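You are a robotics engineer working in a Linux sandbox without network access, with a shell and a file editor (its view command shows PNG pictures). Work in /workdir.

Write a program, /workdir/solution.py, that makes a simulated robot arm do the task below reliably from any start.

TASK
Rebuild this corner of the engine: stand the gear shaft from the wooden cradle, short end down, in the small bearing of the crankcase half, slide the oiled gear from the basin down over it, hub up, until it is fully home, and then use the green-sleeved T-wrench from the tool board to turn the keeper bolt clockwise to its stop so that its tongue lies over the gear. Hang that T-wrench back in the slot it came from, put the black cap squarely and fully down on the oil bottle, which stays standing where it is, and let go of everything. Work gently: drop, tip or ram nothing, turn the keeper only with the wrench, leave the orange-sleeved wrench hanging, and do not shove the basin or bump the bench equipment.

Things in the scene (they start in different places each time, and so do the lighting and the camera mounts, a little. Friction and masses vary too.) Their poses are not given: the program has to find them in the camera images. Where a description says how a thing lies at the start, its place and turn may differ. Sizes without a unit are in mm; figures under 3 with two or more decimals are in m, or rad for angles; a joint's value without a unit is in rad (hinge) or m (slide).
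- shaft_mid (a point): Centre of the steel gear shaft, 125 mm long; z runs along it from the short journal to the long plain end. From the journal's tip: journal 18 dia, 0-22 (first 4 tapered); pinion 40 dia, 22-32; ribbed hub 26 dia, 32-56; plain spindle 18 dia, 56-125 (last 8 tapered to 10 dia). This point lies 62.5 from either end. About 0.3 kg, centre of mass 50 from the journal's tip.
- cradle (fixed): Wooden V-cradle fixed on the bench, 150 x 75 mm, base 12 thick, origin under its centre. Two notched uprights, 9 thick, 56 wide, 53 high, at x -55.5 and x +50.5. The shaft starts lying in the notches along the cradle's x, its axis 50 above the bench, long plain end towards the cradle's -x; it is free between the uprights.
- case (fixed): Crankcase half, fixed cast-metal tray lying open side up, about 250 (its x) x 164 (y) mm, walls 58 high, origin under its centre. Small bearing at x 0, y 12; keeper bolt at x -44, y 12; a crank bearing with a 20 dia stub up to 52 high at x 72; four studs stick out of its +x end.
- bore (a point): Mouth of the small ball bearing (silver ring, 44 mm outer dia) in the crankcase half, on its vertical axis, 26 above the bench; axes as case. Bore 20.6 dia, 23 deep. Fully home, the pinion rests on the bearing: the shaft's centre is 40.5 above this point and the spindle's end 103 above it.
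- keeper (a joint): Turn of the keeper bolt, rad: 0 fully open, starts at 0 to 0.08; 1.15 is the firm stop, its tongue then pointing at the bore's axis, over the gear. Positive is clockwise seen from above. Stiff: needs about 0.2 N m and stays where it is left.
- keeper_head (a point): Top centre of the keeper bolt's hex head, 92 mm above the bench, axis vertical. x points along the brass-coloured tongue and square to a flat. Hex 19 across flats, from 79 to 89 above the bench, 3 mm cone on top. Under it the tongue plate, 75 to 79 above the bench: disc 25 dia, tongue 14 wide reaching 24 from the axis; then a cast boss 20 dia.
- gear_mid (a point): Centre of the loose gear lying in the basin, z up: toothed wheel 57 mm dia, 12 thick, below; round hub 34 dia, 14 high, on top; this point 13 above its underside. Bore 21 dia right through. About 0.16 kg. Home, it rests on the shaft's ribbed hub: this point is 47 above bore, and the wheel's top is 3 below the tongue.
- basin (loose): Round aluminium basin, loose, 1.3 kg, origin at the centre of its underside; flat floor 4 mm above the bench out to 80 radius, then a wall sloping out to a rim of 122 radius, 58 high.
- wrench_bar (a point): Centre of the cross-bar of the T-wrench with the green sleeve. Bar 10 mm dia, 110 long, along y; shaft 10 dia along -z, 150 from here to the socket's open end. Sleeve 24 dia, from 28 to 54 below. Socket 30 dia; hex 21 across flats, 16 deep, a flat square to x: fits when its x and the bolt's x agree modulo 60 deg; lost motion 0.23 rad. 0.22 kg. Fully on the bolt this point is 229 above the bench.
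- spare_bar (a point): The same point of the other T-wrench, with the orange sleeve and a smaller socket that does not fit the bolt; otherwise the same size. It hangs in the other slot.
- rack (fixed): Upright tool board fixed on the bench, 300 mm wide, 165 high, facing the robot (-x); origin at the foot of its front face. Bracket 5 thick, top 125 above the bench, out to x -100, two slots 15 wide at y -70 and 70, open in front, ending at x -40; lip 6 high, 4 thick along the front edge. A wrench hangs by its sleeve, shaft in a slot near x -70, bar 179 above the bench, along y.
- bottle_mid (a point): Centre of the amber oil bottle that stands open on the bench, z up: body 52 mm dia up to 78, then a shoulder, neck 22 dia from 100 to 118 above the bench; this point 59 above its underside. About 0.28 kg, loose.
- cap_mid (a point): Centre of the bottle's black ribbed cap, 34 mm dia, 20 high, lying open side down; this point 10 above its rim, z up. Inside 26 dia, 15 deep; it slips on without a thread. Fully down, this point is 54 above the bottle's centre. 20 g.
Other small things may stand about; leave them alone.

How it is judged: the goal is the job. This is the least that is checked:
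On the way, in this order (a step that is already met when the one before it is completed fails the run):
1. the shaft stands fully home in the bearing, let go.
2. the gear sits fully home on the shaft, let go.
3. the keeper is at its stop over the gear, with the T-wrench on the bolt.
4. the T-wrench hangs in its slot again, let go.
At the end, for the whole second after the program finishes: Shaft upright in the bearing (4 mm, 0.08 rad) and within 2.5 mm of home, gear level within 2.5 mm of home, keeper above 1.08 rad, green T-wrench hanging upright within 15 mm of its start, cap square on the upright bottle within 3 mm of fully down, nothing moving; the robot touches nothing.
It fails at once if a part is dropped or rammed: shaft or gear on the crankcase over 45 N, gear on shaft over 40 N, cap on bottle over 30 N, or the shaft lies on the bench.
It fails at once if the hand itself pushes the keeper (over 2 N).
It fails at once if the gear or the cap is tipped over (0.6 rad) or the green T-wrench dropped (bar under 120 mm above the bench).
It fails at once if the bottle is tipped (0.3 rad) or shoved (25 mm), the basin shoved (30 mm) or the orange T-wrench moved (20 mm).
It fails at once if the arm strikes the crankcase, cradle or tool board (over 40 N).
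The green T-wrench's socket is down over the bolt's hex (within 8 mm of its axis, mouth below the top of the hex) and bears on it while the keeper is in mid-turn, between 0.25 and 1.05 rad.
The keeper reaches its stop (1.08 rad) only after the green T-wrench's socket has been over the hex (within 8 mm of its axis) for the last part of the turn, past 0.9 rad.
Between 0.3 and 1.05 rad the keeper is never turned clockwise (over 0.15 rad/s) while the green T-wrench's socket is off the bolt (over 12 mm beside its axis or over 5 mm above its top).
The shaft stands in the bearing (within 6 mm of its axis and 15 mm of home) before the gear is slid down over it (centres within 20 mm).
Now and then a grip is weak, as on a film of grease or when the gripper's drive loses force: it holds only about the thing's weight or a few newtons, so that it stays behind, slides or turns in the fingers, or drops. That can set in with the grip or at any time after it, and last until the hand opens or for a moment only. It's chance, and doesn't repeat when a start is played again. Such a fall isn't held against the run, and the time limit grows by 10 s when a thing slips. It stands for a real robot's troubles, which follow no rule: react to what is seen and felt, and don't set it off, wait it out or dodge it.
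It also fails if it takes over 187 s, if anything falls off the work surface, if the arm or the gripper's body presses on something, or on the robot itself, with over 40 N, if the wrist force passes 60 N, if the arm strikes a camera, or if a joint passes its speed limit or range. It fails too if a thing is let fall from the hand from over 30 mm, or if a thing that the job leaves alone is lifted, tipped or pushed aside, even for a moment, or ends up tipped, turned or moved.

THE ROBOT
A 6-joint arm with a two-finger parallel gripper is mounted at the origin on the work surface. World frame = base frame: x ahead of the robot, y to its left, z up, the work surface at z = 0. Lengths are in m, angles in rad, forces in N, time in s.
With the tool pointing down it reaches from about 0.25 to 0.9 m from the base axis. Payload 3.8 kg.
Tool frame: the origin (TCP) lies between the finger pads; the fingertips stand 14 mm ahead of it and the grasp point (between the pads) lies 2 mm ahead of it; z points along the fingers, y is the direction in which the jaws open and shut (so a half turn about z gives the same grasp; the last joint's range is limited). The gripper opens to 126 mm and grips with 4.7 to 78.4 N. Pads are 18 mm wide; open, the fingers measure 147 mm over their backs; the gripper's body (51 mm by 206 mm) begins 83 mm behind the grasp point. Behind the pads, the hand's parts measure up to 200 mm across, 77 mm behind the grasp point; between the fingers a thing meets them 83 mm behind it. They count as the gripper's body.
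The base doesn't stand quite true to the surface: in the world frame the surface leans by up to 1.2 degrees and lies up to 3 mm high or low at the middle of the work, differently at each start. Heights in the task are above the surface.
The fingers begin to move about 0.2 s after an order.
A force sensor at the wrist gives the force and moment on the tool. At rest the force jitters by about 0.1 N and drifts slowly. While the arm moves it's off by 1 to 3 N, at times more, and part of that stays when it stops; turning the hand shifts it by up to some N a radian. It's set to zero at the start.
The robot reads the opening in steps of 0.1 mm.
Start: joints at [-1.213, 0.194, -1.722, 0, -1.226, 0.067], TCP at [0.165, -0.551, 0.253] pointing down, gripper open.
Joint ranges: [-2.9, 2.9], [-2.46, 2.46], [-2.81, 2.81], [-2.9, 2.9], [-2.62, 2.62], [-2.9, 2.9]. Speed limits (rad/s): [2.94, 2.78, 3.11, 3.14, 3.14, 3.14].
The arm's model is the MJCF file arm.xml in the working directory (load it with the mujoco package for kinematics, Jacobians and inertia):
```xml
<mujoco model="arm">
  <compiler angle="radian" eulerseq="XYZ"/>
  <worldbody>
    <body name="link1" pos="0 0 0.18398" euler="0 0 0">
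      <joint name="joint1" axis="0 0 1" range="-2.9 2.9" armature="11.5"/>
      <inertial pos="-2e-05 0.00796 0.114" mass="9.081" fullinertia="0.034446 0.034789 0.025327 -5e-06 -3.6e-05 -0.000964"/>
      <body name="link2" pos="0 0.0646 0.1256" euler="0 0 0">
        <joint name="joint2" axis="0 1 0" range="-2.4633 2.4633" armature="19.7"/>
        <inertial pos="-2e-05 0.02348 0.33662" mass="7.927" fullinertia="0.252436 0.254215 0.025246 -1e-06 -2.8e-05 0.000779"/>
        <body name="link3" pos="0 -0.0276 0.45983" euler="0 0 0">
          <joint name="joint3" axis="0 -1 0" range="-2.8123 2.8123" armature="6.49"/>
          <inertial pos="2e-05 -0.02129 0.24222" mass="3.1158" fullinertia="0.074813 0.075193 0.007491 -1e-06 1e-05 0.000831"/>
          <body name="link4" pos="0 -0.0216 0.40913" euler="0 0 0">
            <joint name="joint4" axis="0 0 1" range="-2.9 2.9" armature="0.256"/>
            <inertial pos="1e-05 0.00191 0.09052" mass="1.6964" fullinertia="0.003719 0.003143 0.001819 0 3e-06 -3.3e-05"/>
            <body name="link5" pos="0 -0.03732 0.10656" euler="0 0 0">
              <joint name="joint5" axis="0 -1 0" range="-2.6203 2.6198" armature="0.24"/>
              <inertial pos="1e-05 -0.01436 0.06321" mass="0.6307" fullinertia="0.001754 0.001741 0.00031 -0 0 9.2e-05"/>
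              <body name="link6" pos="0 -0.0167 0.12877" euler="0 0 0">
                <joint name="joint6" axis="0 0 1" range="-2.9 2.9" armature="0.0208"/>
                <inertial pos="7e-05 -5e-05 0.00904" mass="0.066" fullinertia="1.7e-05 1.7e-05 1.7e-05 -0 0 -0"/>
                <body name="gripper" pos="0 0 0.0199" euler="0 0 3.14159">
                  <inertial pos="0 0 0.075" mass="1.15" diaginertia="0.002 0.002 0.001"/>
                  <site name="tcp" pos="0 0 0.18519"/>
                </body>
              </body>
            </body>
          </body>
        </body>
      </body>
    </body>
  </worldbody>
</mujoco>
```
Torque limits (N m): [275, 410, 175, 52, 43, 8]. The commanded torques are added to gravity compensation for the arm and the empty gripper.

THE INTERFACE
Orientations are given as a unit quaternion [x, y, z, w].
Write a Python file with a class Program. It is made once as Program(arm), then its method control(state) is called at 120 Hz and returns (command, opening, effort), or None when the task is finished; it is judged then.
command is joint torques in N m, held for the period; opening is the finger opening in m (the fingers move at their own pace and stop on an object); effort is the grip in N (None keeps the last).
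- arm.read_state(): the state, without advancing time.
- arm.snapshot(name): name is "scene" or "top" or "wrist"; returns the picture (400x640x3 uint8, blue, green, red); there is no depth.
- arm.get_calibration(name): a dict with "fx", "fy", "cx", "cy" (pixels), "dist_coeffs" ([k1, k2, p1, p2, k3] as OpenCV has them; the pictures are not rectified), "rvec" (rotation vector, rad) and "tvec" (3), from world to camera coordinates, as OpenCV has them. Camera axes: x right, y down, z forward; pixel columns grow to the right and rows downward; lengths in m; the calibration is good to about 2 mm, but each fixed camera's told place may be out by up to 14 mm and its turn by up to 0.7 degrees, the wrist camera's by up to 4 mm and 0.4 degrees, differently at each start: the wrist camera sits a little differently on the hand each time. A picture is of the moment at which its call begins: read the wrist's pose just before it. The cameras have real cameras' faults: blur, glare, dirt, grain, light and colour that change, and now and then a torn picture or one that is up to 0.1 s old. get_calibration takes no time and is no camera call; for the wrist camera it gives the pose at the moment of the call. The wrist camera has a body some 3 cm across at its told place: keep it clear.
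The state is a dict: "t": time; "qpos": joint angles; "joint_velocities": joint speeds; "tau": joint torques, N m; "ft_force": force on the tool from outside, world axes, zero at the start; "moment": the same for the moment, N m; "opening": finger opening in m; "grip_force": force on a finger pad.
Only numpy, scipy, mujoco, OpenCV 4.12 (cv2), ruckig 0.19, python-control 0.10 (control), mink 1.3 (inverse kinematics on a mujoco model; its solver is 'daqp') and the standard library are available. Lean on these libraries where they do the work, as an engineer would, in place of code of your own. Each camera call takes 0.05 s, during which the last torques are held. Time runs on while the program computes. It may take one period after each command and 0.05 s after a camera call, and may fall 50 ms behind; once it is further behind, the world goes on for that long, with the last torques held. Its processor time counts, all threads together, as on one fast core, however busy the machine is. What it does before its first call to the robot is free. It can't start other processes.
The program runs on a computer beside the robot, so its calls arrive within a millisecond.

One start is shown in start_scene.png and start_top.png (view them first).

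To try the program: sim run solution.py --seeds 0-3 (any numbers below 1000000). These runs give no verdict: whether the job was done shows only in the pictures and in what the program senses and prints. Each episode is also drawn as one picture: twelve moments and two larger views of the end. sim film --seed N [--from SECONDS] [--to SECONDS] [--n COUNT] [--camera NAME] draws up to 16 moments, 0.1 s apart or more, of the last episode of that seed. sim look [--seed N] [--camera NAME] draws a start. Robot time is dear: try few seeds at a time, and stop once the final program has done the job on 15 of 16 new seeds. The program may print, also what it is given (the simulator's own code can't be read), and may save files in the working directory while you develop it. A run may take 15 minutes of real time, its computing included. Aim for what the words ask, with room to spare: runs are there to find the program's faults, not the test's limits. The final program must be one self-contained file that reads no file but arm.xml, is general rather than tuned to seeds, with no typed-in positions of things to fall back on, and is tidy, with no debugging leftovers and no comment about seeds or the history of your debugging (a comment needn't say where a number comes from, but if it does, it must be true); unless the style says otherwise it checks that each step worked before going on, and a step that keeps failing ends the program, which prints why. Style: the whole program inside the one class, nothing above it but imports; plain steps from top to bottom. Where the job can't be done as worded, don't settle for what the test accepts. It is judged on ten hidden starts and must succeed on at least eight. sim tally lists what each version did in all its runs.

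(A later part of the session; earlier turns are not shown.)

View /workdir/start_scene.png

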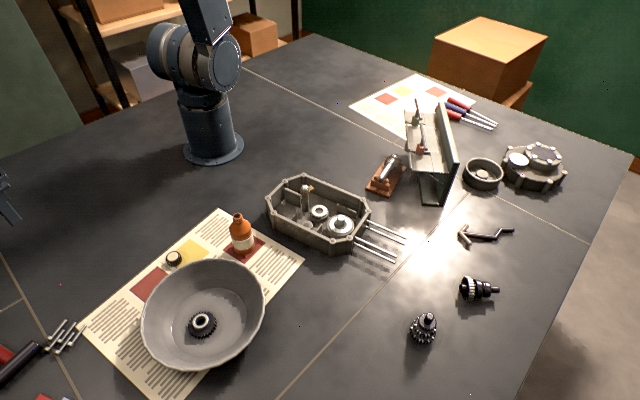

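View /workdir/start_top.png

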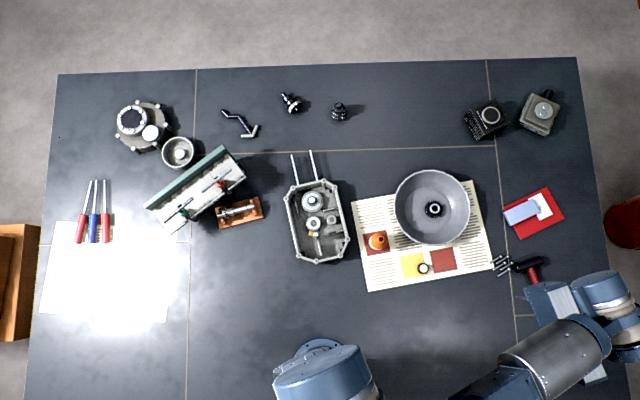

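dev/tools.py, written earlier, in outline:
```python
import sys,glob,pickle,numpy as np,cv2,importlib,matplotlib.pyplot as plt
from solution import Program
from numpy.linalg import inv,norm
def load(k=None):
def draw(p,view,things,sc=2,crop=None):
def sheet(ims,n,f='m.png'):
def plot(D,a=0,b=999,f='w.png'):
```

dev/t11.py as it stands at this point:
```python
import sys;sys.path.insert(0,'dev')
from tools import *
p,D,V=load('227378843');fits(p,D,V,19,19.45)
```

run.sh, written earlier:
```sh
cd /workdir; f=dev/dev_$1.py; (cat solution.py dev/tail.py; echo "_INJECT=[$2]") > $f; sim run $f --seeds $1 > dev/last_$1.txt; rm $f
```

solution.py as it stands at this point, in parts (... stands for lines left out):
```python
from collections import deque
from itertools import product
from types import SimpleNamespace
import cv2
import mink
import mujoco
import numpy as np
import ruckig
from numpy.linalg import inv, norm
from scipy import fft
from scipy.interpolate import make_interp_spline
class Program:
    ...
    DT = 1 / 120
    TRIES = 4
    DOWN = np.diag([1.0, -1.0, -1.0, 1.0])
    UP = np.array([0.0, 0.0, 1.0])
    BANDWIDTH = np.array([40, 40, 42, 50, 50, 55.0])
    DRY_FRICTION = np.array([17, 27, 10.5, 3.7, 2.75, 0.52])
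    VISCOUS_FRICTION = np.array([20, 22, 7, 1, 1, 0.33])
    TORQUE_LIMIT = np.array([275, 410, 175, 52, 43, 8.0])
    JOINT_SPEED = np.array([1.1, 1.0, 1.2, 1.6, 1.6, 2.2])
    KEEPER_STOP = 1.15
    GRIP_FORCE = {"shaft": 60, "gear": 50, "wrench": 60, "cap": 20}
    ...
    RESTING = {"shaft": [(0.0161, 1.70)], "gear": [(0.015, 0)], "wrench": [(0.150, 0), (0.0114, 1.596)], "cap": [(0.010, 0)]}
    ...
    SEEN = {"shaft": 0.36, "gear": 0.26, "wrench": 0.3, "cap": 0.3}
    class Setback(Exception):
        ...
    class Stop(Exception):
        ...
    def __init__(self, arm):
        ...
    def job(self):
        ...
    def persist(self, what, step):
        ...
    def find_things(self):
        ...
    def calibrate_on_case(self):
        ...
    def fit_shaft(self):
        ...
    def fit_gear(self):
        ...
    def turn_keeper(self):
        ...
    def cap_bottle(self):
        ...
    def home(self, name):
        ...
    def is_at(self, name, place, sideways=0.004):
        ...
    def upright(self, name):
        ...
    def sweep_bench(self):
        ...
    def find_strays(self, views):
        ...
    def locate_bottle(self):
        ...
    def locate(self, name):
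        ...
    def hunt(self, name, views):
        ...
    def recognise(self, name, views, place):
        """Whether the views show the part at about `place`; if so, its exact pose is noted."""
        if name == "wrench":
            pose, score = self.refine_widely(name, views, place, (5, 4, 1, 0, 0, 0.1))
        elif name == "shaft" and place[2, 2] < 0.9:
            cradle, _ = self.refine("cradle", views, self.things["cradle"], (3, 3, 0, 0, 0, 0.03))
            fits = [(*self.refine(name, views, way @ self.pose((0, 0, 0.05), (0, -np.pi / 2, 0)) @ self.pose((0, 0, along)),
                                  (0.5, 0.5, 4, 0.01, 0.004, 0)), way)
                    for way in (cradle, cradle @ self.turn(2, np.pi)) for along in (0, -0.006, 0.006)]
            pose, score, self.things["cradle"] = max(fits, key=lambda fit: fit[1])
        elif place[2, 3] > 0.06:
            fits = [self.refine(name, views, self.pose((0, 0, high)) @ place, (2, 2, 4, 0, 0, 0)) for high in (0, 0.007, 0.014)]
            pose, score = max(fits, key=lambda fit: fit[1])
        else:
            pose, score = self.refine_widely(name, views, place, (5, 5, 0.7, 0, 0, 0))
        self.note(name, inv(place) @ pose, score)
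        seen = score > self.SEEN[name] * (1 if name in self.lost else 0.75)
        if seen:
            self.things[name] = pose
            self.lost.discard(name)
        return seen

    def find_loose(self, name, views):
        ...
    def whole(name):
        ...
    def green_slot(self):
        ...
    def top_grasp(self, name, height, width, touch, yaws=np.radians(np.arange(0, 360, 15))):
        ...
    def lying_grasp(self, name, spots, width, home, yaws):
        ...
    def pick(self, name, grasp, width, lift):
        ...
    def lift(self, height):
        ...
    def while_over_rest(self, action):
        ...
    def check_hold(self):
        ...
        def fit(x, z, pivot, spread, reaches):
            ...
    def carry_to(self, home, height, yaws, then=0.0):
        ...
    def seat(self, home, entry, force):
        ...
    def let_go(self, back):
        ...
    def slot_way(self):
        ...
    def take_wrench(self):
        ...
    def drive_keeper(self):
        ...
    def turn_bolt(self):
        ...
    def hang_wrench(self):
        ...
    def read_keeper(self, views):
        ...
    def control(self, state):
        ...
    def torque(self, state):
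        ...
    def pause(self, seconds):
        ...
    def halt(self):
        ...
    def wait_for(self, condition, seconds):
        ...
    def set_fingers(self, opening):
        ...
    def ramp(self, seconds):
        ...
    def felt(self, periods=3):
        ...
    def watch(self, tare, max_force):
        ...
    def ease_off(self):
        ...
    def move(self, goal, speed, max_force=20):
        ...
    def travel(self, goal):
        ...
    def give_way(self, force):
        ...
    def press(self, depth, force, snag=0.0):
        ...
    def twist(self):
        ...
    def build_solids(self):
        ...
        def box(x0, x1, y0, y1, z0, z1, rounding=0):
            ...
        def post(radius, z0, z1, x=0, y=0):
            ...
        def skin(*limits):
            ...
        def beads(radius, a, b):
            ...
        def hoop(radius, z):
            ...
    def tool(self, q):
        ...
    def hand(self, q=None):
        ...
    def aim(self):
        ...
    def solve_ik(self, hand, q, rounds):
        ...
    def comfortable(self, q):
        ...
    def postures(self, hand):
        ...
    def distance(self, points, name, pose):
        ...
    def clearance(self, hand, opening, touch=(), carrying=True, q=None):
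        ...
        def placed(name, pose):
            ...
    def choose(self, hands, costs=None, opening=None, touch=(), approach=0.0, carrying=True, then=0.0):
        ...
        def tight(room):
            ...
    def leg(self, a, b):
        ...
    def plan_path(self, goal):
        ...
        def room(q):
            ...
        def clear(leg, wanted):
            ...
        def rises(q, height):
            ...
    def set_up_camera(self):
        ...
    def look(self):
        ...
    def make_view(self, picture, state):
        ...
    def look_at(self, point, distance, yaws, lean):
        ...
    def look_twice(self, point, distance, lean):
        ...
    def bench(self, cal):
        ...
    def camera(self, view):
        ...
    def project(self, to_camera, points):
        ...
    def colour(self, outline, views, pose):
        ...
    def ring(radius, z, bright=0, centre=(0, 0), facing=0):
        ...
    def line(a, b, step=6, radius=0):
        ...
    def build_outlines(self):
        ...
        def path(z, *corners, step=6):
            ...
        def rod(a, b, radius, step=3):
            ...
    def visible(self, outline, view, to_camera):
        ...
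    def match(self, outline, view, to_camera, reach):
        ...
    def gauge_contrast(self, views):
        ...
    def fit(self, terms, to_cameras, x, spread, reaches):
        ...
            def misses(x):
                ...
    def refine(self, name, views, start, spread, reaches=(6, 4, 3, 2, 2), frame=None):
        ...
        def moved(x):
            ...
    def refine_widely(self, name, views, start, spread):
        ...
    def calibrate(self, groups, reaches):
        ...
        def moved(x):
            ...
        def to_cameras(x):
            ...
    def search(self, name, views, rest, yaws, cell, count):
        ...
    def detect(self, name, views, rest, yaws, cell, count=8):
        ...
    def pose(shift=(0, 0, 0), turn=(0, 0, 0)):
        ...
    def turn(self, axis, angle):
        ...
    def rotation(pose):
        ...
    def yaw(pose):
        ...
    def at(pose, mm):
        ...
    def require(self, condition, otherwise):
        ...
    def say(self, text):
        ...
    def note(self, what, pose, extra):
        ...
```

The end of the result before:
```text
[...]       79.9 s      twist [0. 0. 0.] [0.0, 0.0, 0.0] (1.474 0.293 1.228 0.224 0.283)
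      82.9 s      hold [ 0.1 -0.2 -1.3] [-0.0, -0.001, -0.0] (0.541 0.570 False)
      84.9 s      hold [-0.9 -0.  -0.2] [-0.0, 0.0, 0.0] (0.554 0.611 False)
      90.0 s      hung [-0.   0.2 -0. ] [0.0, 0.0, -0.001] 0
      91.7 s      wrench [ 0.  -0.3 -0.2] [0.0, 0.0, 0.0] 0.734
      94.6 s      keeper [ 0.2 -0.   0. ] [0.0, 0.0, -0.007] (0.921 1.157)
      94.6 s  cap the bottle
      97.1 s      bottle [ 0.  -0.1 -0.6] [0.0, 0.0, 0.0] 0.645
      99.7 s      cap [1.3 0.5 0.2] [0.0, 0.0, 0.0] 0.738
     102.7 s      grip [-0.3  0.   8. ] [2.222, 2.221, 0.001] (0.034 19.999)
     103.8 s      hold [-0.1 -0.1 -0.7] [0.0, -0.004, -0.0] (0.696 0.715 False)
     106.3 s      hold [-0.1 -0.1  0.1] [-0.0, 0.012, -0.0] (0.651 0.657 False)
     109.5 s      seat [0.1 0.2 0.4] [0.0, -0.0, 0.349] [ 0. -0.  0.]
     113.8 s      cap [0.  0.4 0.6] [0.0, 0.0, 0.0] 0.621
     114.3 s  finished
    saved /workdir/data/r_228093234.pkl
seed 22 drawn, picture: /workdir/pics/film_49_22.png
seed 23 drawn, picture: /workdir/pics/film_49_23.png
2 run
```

```bash
cd /workdir && export OMP_NUM_THREADS=1 OPENBLAS_NUM_THREADS=1; python - <<'E'
import cv2,numpy as np
ims=[cv2.imread('pics/'+f)[675:,600:] for f in ('film_45_18.png','film_46_20.png','film_47_21.png')]
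cv2.imwrite('w.png',np.vstack([cv2.resize(i[60:330,100:480],None,fx=2.2,fy=2.2,interpolation=cv2.INTER_CUBIC) for i in ims]))
E
cat > dev/t11.py <<'E'
import sys;sys.path.insert(0,'dev')
from tools import *
p,D,V=load('228141177');p.gauge_contrast(V[:5]);H=p.home('shaft');ims=[]
for t,n,idx,s,r,sc,cal in D['fits']:
    if n=='shaft' and 43<t<46.1: print(t,idx,(r-H)[:3,3]*1e3,sc);I=idx
for z in np.arange(-2,9): print(z,p.refine('shaft',[V[i] for i in I],p.pose((0,0,z/1e3))@H,(2,2,.3,0,0,0),(3,2,1.5))[1])
for z in (0,.0053):
    T=p.refine('shaft',[V[i] for i in I],p.pose((0,0,z))@H,(2,2,.1,0,0,0),(3,2,1.5))[0]
    ims+=[draw(p,V[i],[('shaft',T)],3,480) for i in I]
sheet(ims,4)
E
python dev/t11.py
```

View /workdir/w.png

View /workdir/m.png

```text
43.7333 [14, 15] [-0.44  -0.155  0.639] 0.5622140203532769
43.7333 [14, 15] [-0.418 -0.497  5.329] 0.5644457840845487
43.7333 [14, 15] [-0.457 -0.329 13.404] 0.49574186660955905
46.0 [16, 17] [-0.408 -0.112  0.583] 0.5665315411341934
46.0 [16, 17] [-0.407 -0.448  5.165] 0.5688713102744585
46.0 [16, 17] [-0.454 -0.299 13.356] 0.5017762496960263
-2 0.5186904643954311
-1 0.5519980356218375
0 0.5674377495552363
1 0.5694868241705066
2 0.5556513519862037
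3 0.5528956870490324
4 0.5600444453737629
5 0.5702864687406104
6 0.5687554108182934
7 0.5587944125576235
8 0.5436018437209693
```

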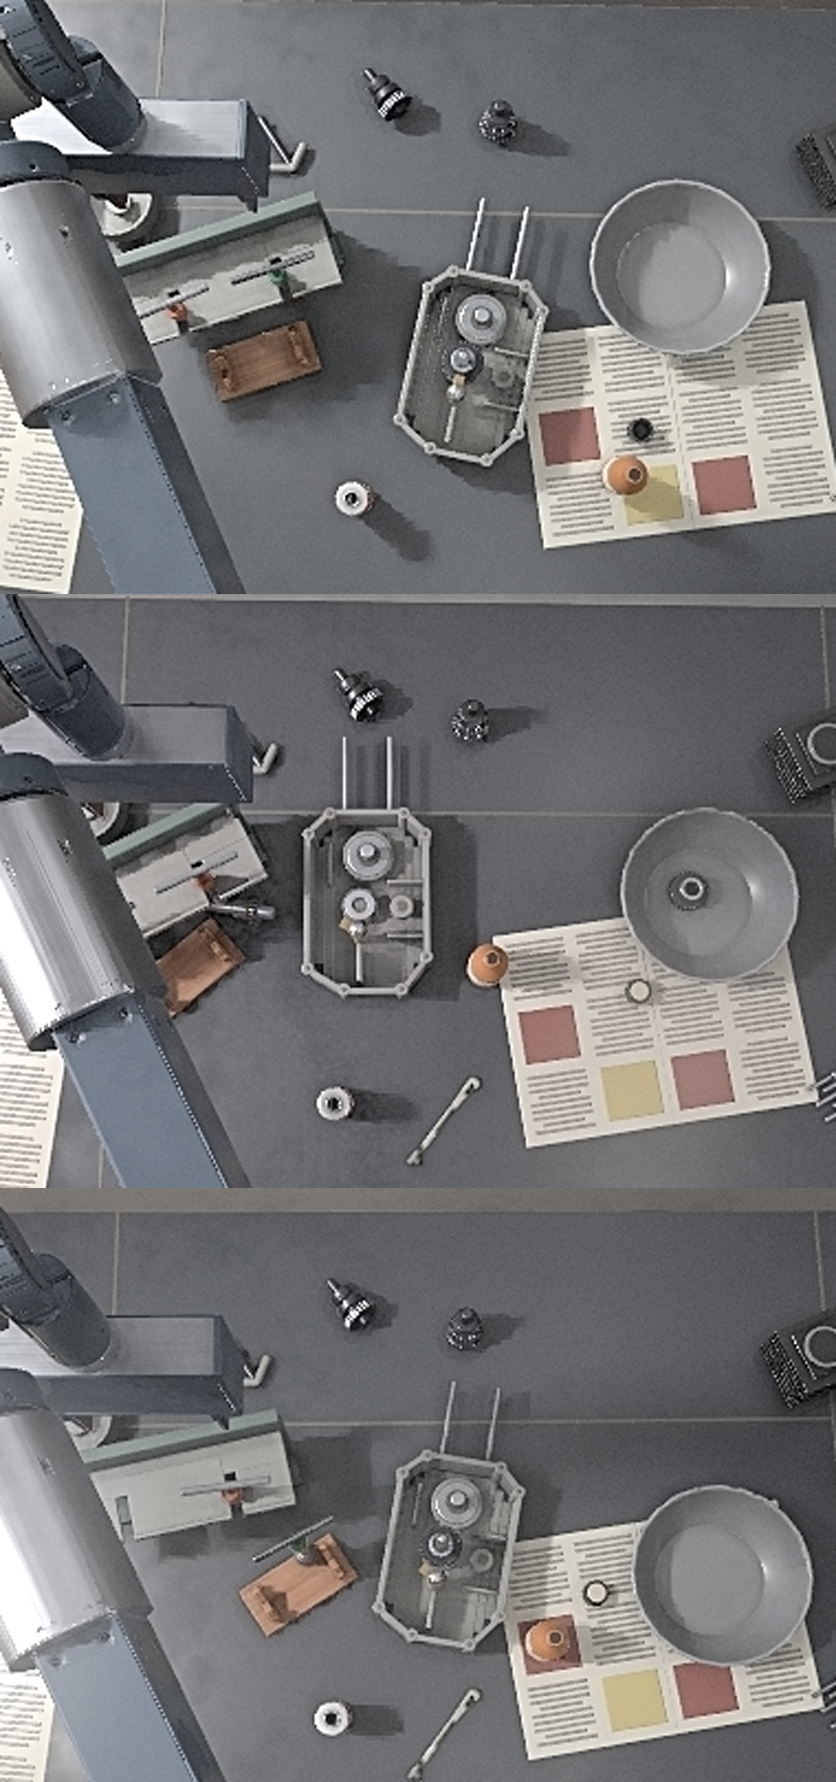

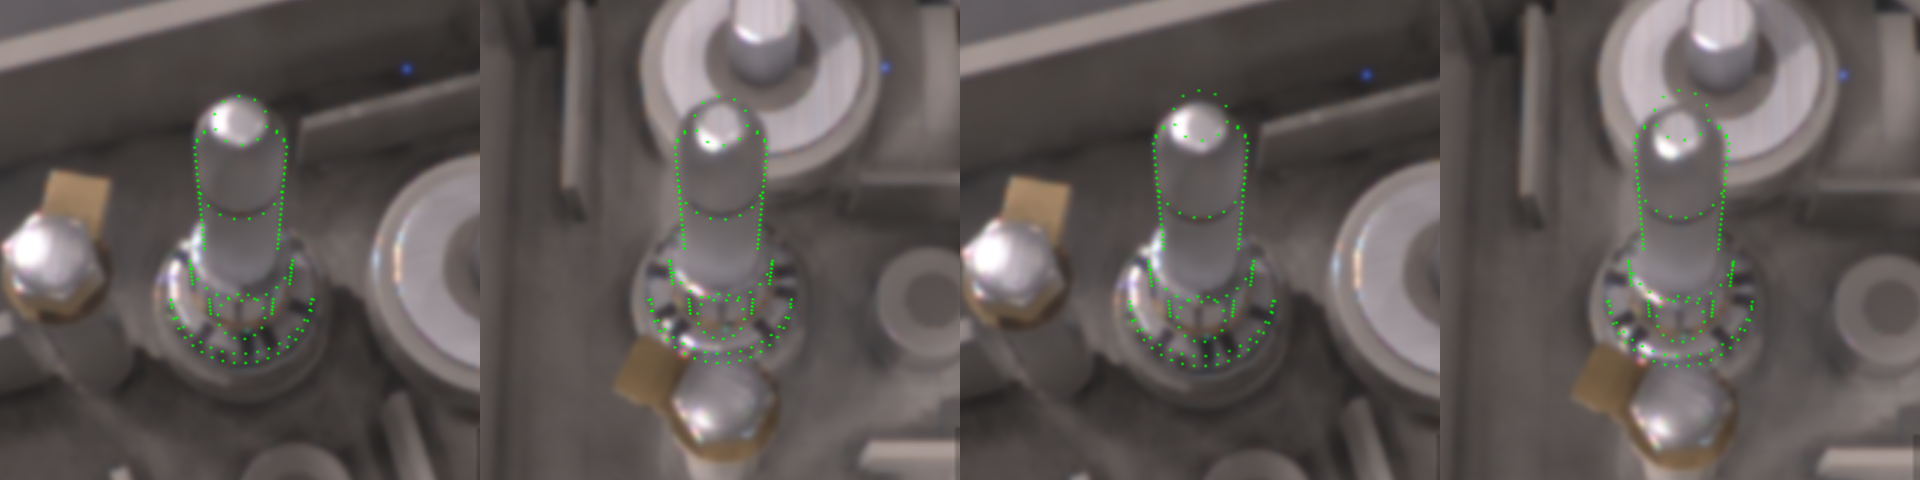

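```bash
cd /workdir && export OMP_NUM_THREADS=1 OPENBLAS_NUM_THREADS=1; cat > dev/t14.py <<'E'
import glob,pickle,numpy as np,matplotlib.pyplot as plt,sys
E=[];n=0
for f in sorted(glob.glob('data/r_*')):
    if len(sys.argv)>1 and f[7:16]<sys.argv[1]: continue
    L=pickle.load(open(f,'rb'))['log']
    if L.shape[1]<23: continue
    h=L[:,22];st=np.where((h[1:]>0)&(h[:-1]==0))[0]+1
    for i in st:
        j=i
        while j<len(h) and h[j]>0:j+=1
        F=L[i:j,20];n+=1
        if len(F)>5 and F.min()<.85*F[:3].max():
            k=i+np.argmax(F<.85*F[:3].max());E.append((f[7:16],int(h[i]),L[k,0]-L[i,0],L[max(k-60,0):k+360],L[k,0]))
print(n,len(E));fig,ax=plt.subplots((len(E)+3)//4,4,figsize=(20,2.6*((len(E)+3)//4)),squeeze=False)
for a,(f,h,t,L,t0) in zip(ax.flat,E):
    T=L[:,0]-t0;a.plot(T,L[:,20],T,L[:,15],T,(L[:,19]-L[0,19])*1e4);a.set_ylim(-12,22);a.grid();a.set_title('%s part %d +%.2f'%(f,h,t))
plt.tight_layout();plt.savefig('w.png',dpi=80)
E
python dev/t14.py
```

View /workdir/w.png

```text
80 20
```

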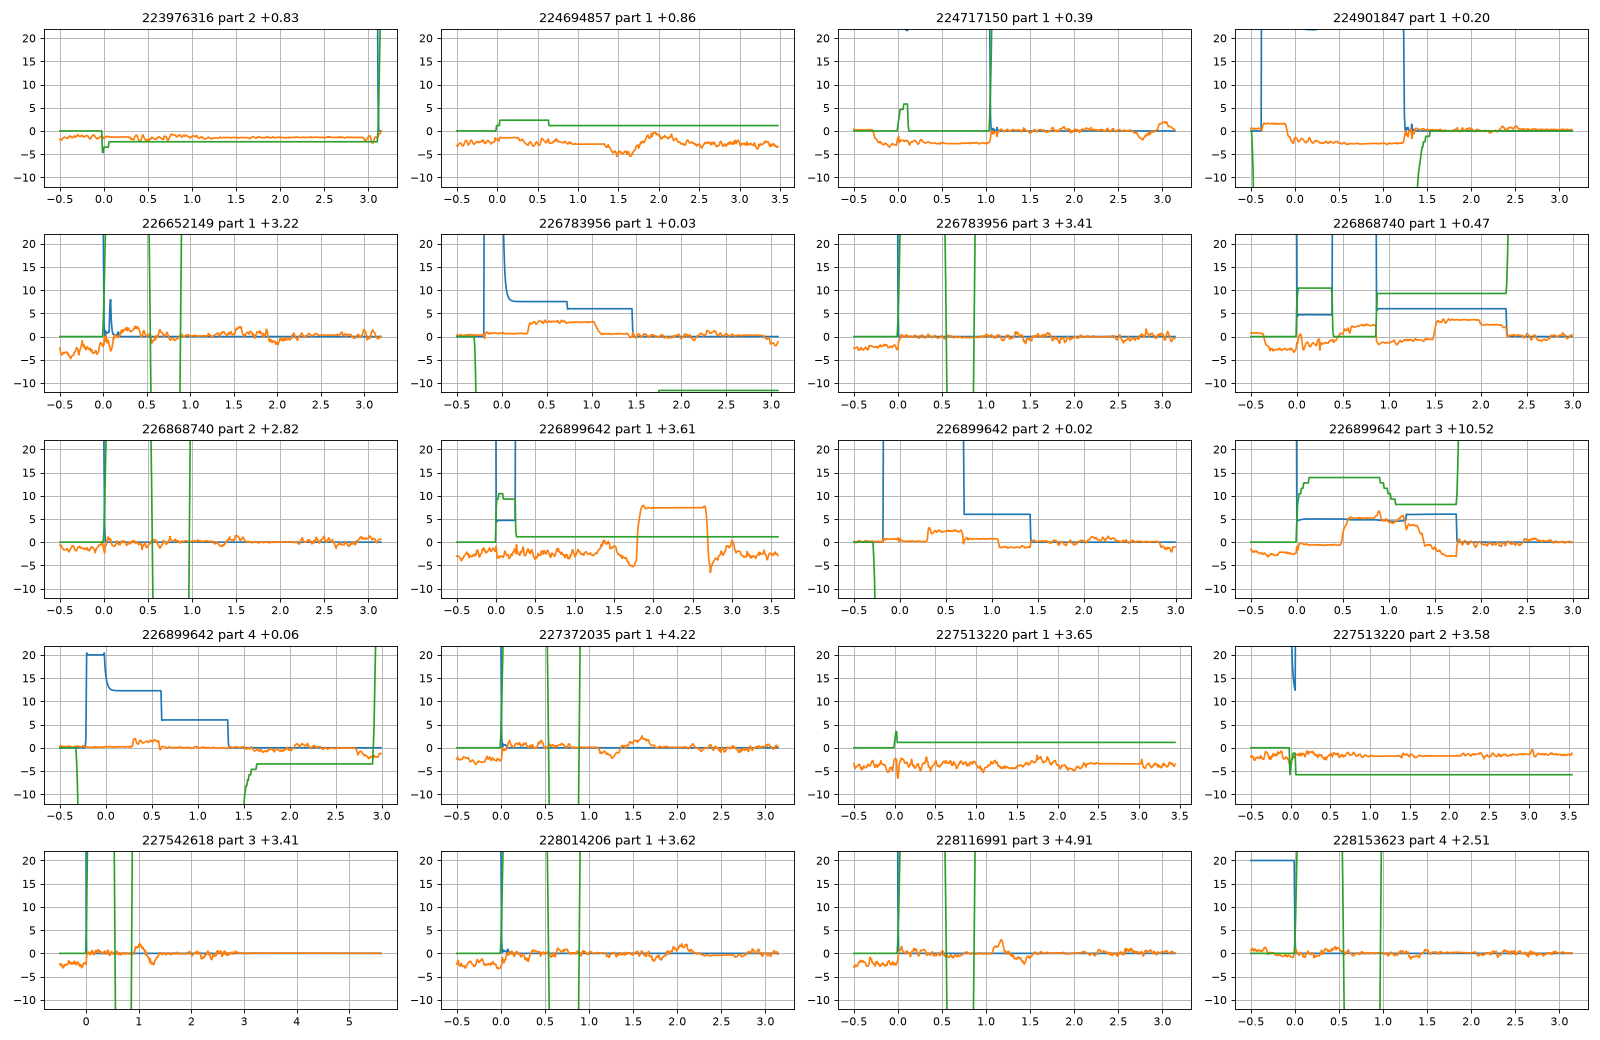

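```bash
cd /workdir && python - <<'E'
s=open('solution.py').read()
def rep(a,b):
    global s
    assert s.count(a)==1,(s.count(a),a); s=s.replace(a,b)
rep('''            fits = [self.refine(name, views, self.pose((0, 0, high)) @ place, (2, 2, 4, 0, 0, 0)) for high in (0, 0.007, 0.014)]
            pose, score = max(fits, key=lambda fit: fit[1])
''','''            # The pictures show height only weakly, so a part that seems to stand proud needs more proof.
            starts = [self.pose((0, 0, high)) @ place for high in (0, 0.007, 0.014)]
            fits = [self.refine(name, views, start, (2, 2, 1.2, 0, 0, 0)) for start in starts]
            pose, score = max(fits, key=lambda fit: fit[1] - 0.07 * (fit[0][2, 3] > place[2, 3] + 0.0025))
''')
open('solution.py','w').write(s)
E
(bash dev/run.sh 24-25 "" & bash dev/run.sh 26-27 "" & bash dev/run.sh 28-29 "" & bash dev/run.sh 30-31 "" & wait); for s in 24-25 26-27 28-29 30-31; do grep -v "detect\|cal \[\|stray\|green\|False)\| s  [a-z]* the \(things\|gear home\|bottle\|keeper and\|shaft in\)\|calibrate on" dev/last_$s.txt; done
```

```text
seed 24: ran (133.81 s, 6.56 s of it while the program computed)
  peaks (forces smoothed over 0.04 s; joint_speed as a share of its limit): {'wrist_N': 6.4, 'joint_speed': 0.7}
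  printed:
      17.5 s      keeper [-0.   0.2  0. ] [0.0, 0.0, 1.104] (0.839 0.046)
      20.9 s      shaft [ 0.   0.3 -1.4] [-0.003, 0.0, -0.0] 0.606
      26.9 s      grip [17.7  0.  14.9] [-2.848, 0.0, 1.325] (0.017 60.000)
      37.0 s      seat [-0.1 -0.1  0.4] [0.001, 0.001, 0.263] [-0. -0.  0.]
      43.2 s      shaft [1.1 0.6 0.1] [0.0, 0.0, 0.0] 0.630
      47.3 s      gear [-3.2 -3.4  0.3] [0.0, 0.0, 0.0] 0.668
      50.4 s      grip [-0.2  0.  15.6] [-1.912, 2.492, -0.0] (0.032 50.000)
      60.6 s      seat [-0.  -0.3  0.7] [-0.0, 0.001, 1.832] [-0. -0.  0.]
      65.4 s      gear [-0.3 -0.7 -0.2] [0.0, 0.0, 0.0] 0.433
      68.3 s      wrench [-1.6 -0.4  0.5] [0.0, 0.0, -0.101] 0.708
      71.8 s      grip [ 0.   0.  -5.9] [-2.222, -2.22, -0.0] (0.009 59.998)
      81.6 s      seat [-0.1 -0.1 -0.1] [-0.0, -0.0, -2.094] [-0. -0.  0.]
      85.6 s      twist [0. 0. 0.] [0.0, 0.0, 0.0] (1.474 0.302 1.218 0.205 0.255)
      95.9 s      hung [ 0.   0.1 -0. ] [-0.0, 0.0, -3.142] 0
      97.6 s      wrench [-0.2  0.3 -0.1] [0.0, 0.0, 0.006] 0.678
     100.1 s      keeper [ 0.2 -0.1  0. ] [0.0, 0.0, -0.012] (0.808 1.162)
     102.7 s      bottle [-0.4 -0.  -0.5] [0.0, 0.0, 0.0] 0.538
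     105.2 s      cap [-3.2 -3.   0.1] [0.0, 0.0, 0.0] 0.784
     108.5 s      grip [-0.1  0.   8.1] [-2.72, 1.571, -0.0] (0.034 20.000)
     112.7 s  setback: the grip on the cap is weak
     115.4 s      bottle [-0.2 -0.1 -0.5] [0.0, 0.0, 0.0] 0.561
     117.9 s      cap [-3.2 -2.9  0.1] [0.0, 0.0, 0.0] 0.827
     121.1 s      grip [0.  0.  8.1] [-3.114, 0.41, 0.0] (0.033 20.000)
     128.0 s      seat [0.  0.  1.1] [0.0, -0.0, 0.697] [-0. -0.  0.]
     132.0 s      cap [ 0.  -0.  -0.1] [0.0, 0.0, 0.0] 0.627
     132.5 s  finished
    saved /workdir/data/r_228724596.pkl
seed 25: ran (119.32 s, 5.58 s of it while the program computed)
  peaks (forces smoothed over 0.04 s; joint_speed as a share of its limit): {'wrist_N': 5.78, 'joint_speed': 0.7}
  printed:
      17.0 s      keeper [-0.   0.2  0. ] [0.0, 0.0, 1.146] (0.776 0.004)
      21.1 s      shaft [0.  0.  0.8] [-0.0, 0.0, -0.0] 0.577
      26.0 s      grip [21.3  0.   9. ] [-2.401, -0.486, 1.592] (0.017 59.999)
      36.0 s      seat [-0.1  0.1  0.4] [0.0, 0.001, -0.786] [-0.  0.  0.]
      41.0 s      shaft [0.1 0.3 0.1] [0.0, 0.0, 0.0] 0.537
      43.8 s      gear [ 1.3 -3.5  0.1] [0.0, 0.0, 0.0] 0.678
      46.9 s      grip [-0.1  0.  15.5] [3.141, 0.001, 0.0] (0.032 50.008)
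      56.5 s      seat [0.1 0.1 0.2] [0.0, -0.0, 0.0] [-0.  0.  0.]
      61.6 s      gear [-0.4 -0.3 -0.2] [0.0, 0.0, 0.0] 0.431
      65.0 s      wrench [-1.8 -0.3  0.2] [0.0, 0.0, -0.097] 0.647
      68.6 s      grip [ 0.   0.  -5.9] [-2.222, -2.22, -0.0] (0.009 59.999)
      78.2 s      seat [ 0.2  0.1 -0. ] [0.001, -0.0, -2.094] [-0. -0.  0.]
      82.3 s      twist [0. 0. 0.] [0.0, 0.0, 0.0] (1.515 0.289 1.231 0.211 0.261)
      92.3 s      hung [ 0.1 -0.2 -0. ] [-0.0, 0.001, 3.141] 0
      94.1 s      wrench [ 0.2 -0.6 -0.2] [0.0, 0.0, -0.003] 0.683
      98.0 s      keeper [ 0.1 -0.   0. ] [0.0, 0.0, -0.009] (0.919 1.159)
     100.7 s      bottle [-0.6 -0.5 -0.5] [0.0, 0.0, 0.0] 0.609
     103.2 s      cap [ 1.2 -3.7 -0. ] [0.0, 0.0, 0.0] 0.759
     106.3 s      grip [0.3 0.  8. ] [2.221, -2.22, -0.0] (0.034 20.000)
     113.3 s      seat [-0.  -0.1  0.4] [-0.0, 0.0, 0.698] [-0.  0.  0.]
     117.5 s      cap [-0.   0.   0.1] [0.0, 0.0, 0.0] 0.687
     118.0 s  finished
    saved /workdir/data/r_228715952.pkl
seed 24 drawn, picture: /workdir/pics/film_54_24.png
seed 25 drawn, picture: /workdir/pics/film_54_25.png
2 run
seed 26: ran (62.8 s, 13.22 s of it while the program computed)
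  peaks (forces smoothed over 0.04 s; joint_speed as a share of its limit): {'wrist_N': 3.0, 'joint_speed': 0.7}
  printed:
      16.6 s      keeper [0.  0.2 0. ] [0.0, 0.0, 1.082] (0.824 0.068)
      19.8 s      shaft [-0.   2.7 14. ] [0.001, -0.0, -0.0] 0.085
      19.8 s  hunting for the shaft
      23.9 s      loose [ 292.4 -442.2   13.9] [-1.432, 1.237, 1.233] 0.238
      23.9 s  setback: what was taken for the shaft is something else
      26.7 s      shaft [-0.   2.8 12.4] [0.001, -0.0, -0.0] 0.064
      26.7 s  hunting for the shaft
      31.7 s      loose [ 424.1 -349.4   14.8] [1.195, 1.395, -1.031] 0.343
      39.3 s      grip [14.5  0.  11.7] [0.001, -1.851, -0.001] (0.000 0.000)
      41.0 s  setback: the fingers missed the shaft
      43.9 s  hunting for the shaft
      51.2 s  setback: the shaft is not found lying where and as it can be picked up
      56.5 s  hunting for the shaft
      61.0 s      loose [ 457.2 -363.8   17.6] [1.187, 1.359, -1.066] 0.311
      61.0 s  setback: what was taken for the shaft is something else
      61.5 s  STOP could not stand the shaft in the bearing: what was taken for the shaft is something else
    saved /workdir/data/r_228527265.pkl
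seed 27: ran (123.65 s, 6.73 s of it while the program computed)
  peaks (forces smoothed over 0.04 s; joint_speed as a share of its limit): {'wrist_N': 6.35, 'joint_speed': 0.7}
  printed:
      17.0 s      keeper [-0.   0.1  0. ] [0.0, 0.0, 1.069] (0.835 0.081)
      21.0 s      shaft [-0.1 -0.  -1.8] [0.001, 0.0, 0.0] 0.625
      27.9 s      grip [13.9  0.  12.4] [-2.201, -0.803, 1.459] (0.017 60.000)
      38.9 s      seat [ 0.1 -0.1  0.4] [0.0, 0.0, -0.262] [-0. -0.  0.]
      45.1 s      shaft [0.6 0.2 0.1] [0.0, 0.0, 0.0] 0.554
      48.8 s      gear [-0.5  1.8  0.2] [0.0, 0.0, 0.0] 0.683
      51.9 s      grip [-0.1  0.  15.6] [-2.491, 1.913, -0.0] (0.032 50.000)
      61.5 s      seat [-0.  -0.1  0.2] [-0.0, 0.0, 1.308] [-0.  0.  0.]
      66.3 s      gear [-0.1  0.3 -0.1] [0.0, 0.0, 0.0] 0.415
      69.7 s      wrench [ 2.3 -1.1  0.2] [0.0, 0.0, 0.093] 0.716
      73.0 s      grip [-0.1  0.  -5.9] [-2.221, 2.222, -0.001] (0.009 60.000)
      83.1 s      seat [-0.3 -0.2 -0. ] [-0.001, 0.001, -0.0] [-0.  0.  0.]
      87.1 s      twist [0. 0. 0.] [0.0, 0.0, 0.0] (1.442 0.293 1.230 0.206 0.259)
      97.7 s      hung [ 0.  -0.1 -0. ] [-0.0, -0.0, -0.0] 0
      99.5 s      wrench [-0.   0.6 -0.2] [0.0, 0.0, 0.002] 0.683
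     102.5 s      keeper [ 0.2 -0.   0. ] [0.0, 0.0, -0.004] (0.893 1.154)
     105.0 s      bottle [ 0.1  0.3 -0.5] [0.0, 0.0, 0.0] 0.550
     107.9 s      cap [-0.8  1.8  0.1] [0.0, 0.0, 0.0] 0.756
     111.0 s      grip [-0.1  0.   8.1] [-2.492, 1.913, -0.0] (0.033 20.000)
     117.6 s      seat [0.  0.  0.6] [0.0, -0.0, -0.0] [-0.  0.  0.]
     121.9 s      cap [0.1 0.  0.2] [0.0, 0.0, 0.0] 0.675
     122.3 s  finished
    saved /workdir/data/r_228709236.pkl
seed 26 drawn, picture: /workdir/pics/film_51_26.png
seed 27 drawn, picture: /workdir/pics/film_51_27.png
2 run
seed 28: ran (120.26 s, 5.22 s of it while the program computed)
  peaks (forces smoothed over 0.04 s; joint_speed as a share of its limit): {'wrist_N': 6.07, 'joint_speed': 0.7}
  printed:
      17.0 s      keeper [-0.   0.1  0. ] [0.0, 0.0, 1.14] (0.838 0.010)
      21.5 s      shaft [ 0.   0.5 -1.2] [-0.003, 0.0, -0.0] 0.482
      27.5 s      grip [17.6  0.  14.9] [2.848, -0.0, -1.325] (0.017 60.000)
      37.9 s      seat [-0.   0.2  0.4] [-0.001, 0.0, -0.001] [-0.  0.  0.]
      43.0 s      shaft [0.2 0.5 0.3] [0.0, 0.0, 0.0] 0.608
      45.9 s      gear [-2.  -1.8  0.2] [0.0, 0.0, 0.0] 0.527
      48.8 s      grip [ 0.2  0.  15.6] [-2.492, -1.913, 0.001] (0.033 50.000)
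      58.8 s      seat [ 0.  -0.  -0.1] [-0.0, 0.0, -1.309] [-0.  0.  0.]
      64.0 s      gear [-0.8 -0.3 -0.3] [0.0, 0.0, 0.0] 0.388
      67.0 s      wrench [ 2.  -0.9 -0.1] [0.0, 0.0, -0.05] 0.684
      70.5 s      grip [-0.1  0.  -5.9] [2.222, 2.221, 0.0] (0.009 60.000)
      80.2 s      seat [-0.1 -0.2  0. ] [-0.001, 0.0, -1.048] [-0. -0.  0.]
      84.3 s      twist [0. 0. 0.] [0.0, 0.0, 0.0] (1.518 0.293 1.235 0.203 0.259)
      94.5 s      hung [-0.   0.2 -0. ] [0.001, 0.0, -0.001] 0
      96.3 s      wrench [-0.1  0.4 -0.1] [0.0, 0.0, 0.001] 0.587
      99.6 s      keeper [ 0.1 -0.   0. ] [0.0, 0.0, -0.011] (0.912 1.161)
     102.0 s      bottle [ 0.1 -0.2 -0.5] [0.0, 0.0, 0.0] 0.570
     104.6 s      cap [-2.1 -1.6  0.1] [0.0, 0.0, 0.0] 0.703
     107.6 s      grip [0. 0. 8.] [-3.114, 0.411, 0.0] (0.034 20.001)
     114.3 s      seat [0.  0.  0.4] [0.0, -0.0, 0.697] [-0. -0.  0.]
     118.5 s      cap [0.2 0.5 0.5] [0.0, 0.0, 0.0] 0.550
     119.0 s  finished
    saved /workdir/data/r_228708436.pkl
seed 29: ran (117.17 s, 5.42 s of it while the program computed)
  peaks (forces smoothed over 0.04 s; joint_speed as a share of its limit): {'wrist_N': 9.09, 'joint_speed': 0.7}
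  printed:
      16.7 s      keeper [0.  0.2 0. ] [0.0, 0.0, 1.137] (0.815 0.013)
      19.8 s      shaft [0.  0.1 1. ] [-0.001, 0.0, -0.0] 0.640
      25.6 s      grip [17.6  0.  14.9] [-2.848, 0.0, 1.325] (0.017 60.000)
      35.1 s      seat [-0.  -0.1  0.3] [0.001, 0.001, 0.263] [-0. -0.  0.]
      39.7 s      shaft [0.4 0.2 0.3] [0.0, 0.0, 0.0] 0.576
      42.2 s      gear [2.  0.4 0.2] [0.0, 0.0, 0.0] 0.629
      45.3 s      grip [-0.1  0.  15.5] [3.141, 0.002, 0.0] (0.032 50.000)
      55.3 s      seat [-0.   0.2  0.2] [0.0, 0.0, -0.001] [-0.  0.  0.]
      59.9 s      gear [-0.5  0.5 -0.2] [0.0, 0.0, 0.0] 0.451
      63.2 s      wrench [-1.2 -0.3  0.2] [0.0, 0.0, 0.027] 0.701
      66.6 s      grip [ 0.1  0.  -5.9] [2.221, -2.221, -0.0] (0.009 60.000)
      76.7 s      seat [0.2 0.1 0.1] [0.0, -0.001, -0.0] [-0.  0.  0.]
      80.8 s      twist [0. 0. 0.] [0.0, 0.0, 0.0] (1.504 0.289 1.229 0.219 0.271)
      91.3 s      hung [-0.   0.3 -0. ] [0.001, 0.0, -0.0] 0
      93.0 s      wrench [ 0.1  0.4 -0.2] [0.0, 0.0, 0.001] 0.760
      96.2 s      keeper [ 0.1 -0.   0. ] [0.0, 0.0, -0.003] (0.867 1.153)
      98.7 s      bottle [ 0.2 -0.2 -0.6] [0.0, 0.0, 0.0] 0.595
     101.0 s      cap [2.  0.2 0.1] [0.0, 0.0, 0.0] 0.698
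     104.2 s      grip [0.  0.  8.1] [2.903, -1.2, 0.0] (0.034 20.000)
     110.9 s      seat [0.1 0.2 0.7] [0.0, -0.0, 0.349] [-0.  0.  0.]
     115.4 s      cap [ 0.1  0.3 -0. ] [0.0, 0.0, 0.0] 0.629
     115.9 s  finished
    saved /workdir/data/r_228711095.pkl
seed 28 drawn, picture: /workdir/pics/film_57_28.png
seed 29 drawn, picture: /workdir/pics/film_57_29.png
2 run
seed 30: ran (116.07 s, 5.38 s of it while the program computed)
  peaks (forces smoothed over 0.04 s; joint_speed as a share of its limit): {'wrist_N': 6.25, 'joint_speed': 0.7}
  printed:
      17.4 s      keeper [0.1 0.1 0. ] [0.0, 0.0, 1.093] (0.763 0.057)
      20.5 s      shaft [ 0.   0.5 -0.3] [0.001, -0.0, -0.0] 0.654
      26.1 s      grip [17.6  0.  14.9] [2.848, -0.0, -1.325] (0.017 60.000)
      34.6 s      seat [-0.1 -0.   0.5] [0.001, 0.0, 0.001] [-0. -0.  0.]
      39.2 s      shaft [0.3 0.1 0.3] [0.0, 0.0, 0.0] 0.583
      41.7 s      gear [2.3 0.2 0.2] [0.0, 0.0, 0.0] 0.703
      44.7 s      grip [-0.2  0.  15.5] [3.114, 0.408, 0.001] (0.033 50.000)
      54.4 s      seat [ 0.   0.2 -0. ] [0.0, -0.0, -0.26] [-0. -0.  0.]
      59.0 s      gear [-0.4 -0.1 -0.2] [0.0, 0.0, 0.0] 0.415
      62.0 s      wrench [-0.3 -0.1 -0.1] [0.0, 0.0, 0.109] 0.632
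      65.5 s      grip [-0.3  0.  -6. ] [2.222, 2.22, 0.001] (0.009 59.999)
      75.5 s      seat [ 0.1 -0.  -0. ] [0.0, -0.0, -2.094] [-0. -0.  0.]
      79.5 s      twist [0. 0. 0.] [0.0, 0.0, 0.0] (1.469 0.298 1.228 0.219 0.276)
      90.0 s      hung [ 0.   0.2 -0. ] [0.0, 0.001, -3.141] 0
      91.8 s      wrench [ 0.1 -0.2 -0.2] [0.0, 0.0, 0.002] 0.720
      94.4 s      keeper [-0. -0.  0.] [0.0, 0.0, -0.006] (0.927 1.156)
      97.1 s      bottle [ 0.1 -0.3 -0.5] [0.0, 0.0, 0.0] 0.561
      99.4 s      cap [2.1 0.3 0.1] [0.0, 0.0, 0.0] 0.681
     102.7 s      grip [-0.2  0.   8.1] [-1.914, 2.49, -0.0] (0.033 20.001)
     109.5 s      seat [-0.1 -0.2  0.6] [-0.0, 0.0, -0.0] [ 0.  0. -0.]
     114.2 s      cap [-0.2 -0.3  0.2] [0.0, 0.0, 0.0] 0.630
     114.7 s  finished
    saved /workdir/data/r_228675031.pkl
seed 31: ran (131.07 s, 6.97 s of it while the program computed)
  peaks (forces smoothed over 0.04 s; joint_speed as a share of its limit): {'wrist_N': 5.81, 'joint_speed': 0.7}
  printed:
      17.3 s      keeper [0.1 0.2 0. ] [0.0, 0.0, 1.097] (0.777 0.053)
      20.3 s      shaft [-0.   0.4  0.8] [-0.001, 0.0, 0.0] 0.476
      25.4 s      grip [17.6  0.  14.9] [-2.848, 0.0, 1.325] (0.017 59.999)
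      31.9 s  setback: the shaft has moved in the fingers
      34.6 s      shaft [-0.   0.4  2.9] [0.001, -0.0, -0.0] 0.518
      39.0 s      grip [11.5  0.  16.3] [-2.848, 0.0, 1.325] (0.017 60.000)
      47.5 s      seat [ 0.  -0.2  0.1] [-0.0, 0.0, 0.524] [-0. -0.  0.]
      54.2 s      shaft [0.5 0.2 0.3] [0.0, 0.0, 0.0] 0.535
      58.0 s      gear [-2.1  2.5  0.3] [0.0, 0.0, 0.0] 0.588
      61.1 s      grip [-0.1  0.  15.6] [-0.409, 3.115, -0.0] (0.033 50.000)
      71.0 s      seat [0.1 0.  0.7] [-0.0, -0.0, 2.879] [-0.  0.  0.]
      75.7 s      gear [ 0.  -0.5 -0.2] [0.0, 0.0, 0.0] 0.394
      78.3 s      wrench [ 0.4 -0.4  0.4] [0.0, 0.0, -0.087] 0.669
      81.8 s      grip [-0.1  0.  -5.9] [2.222, 2.221, 0.001] (0.009 59.999)
      91.3 s      seat [-0.2 -0.2 -0. ] [-0.001, 0.0, -1.047] [ 0. -0.  0.]
      95.3 s      twist [0. 0. 0.] [0.0, 0.0, 0.0] (1.458 0.289 1.222 0.219 0.270)
     105.3 s      hung [ 0.   0.3 -0. ] [0.001, -0.0, -0.0] 0
     107.1 s      wrench [ 0.1 -0.2 -0.1] [0.0, 0.0, -0.002] 0.700
     109.9 s      keeper [-0. -0.  0.] [0.0, 0.0, -0.011] (0.833 1.161)
     112.5 s      bottle [-0.3 -0.3 -0.5] [0.0, 0.0, 0.0] 0.597
     114.9 s      cap [-2.5  2.3  0.1] [0.0, 0.0, 0.0] 0.723
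     118.1 s      grip [-0.  0.  8.] [-3.034, 0.816, 0.0] (0.033 20.000)
     124.9 s      seat [-0.  -0.2  0.6] [-0.0, 0.0, 0.0] [-0.  0.  0.]
     129.3 s      cap [ 0.1 -0.1  0. ] [0.0, 0.0, 0.0] 0.658
     129.8 s  finished
    saved /workdir/data/r_228735371.pkl
seed 30 drawn, picture: /workdir/pics/film_55_30.png
seed 31 drawn, picture: /workdir/pics/film_55_31.png
2 run
```

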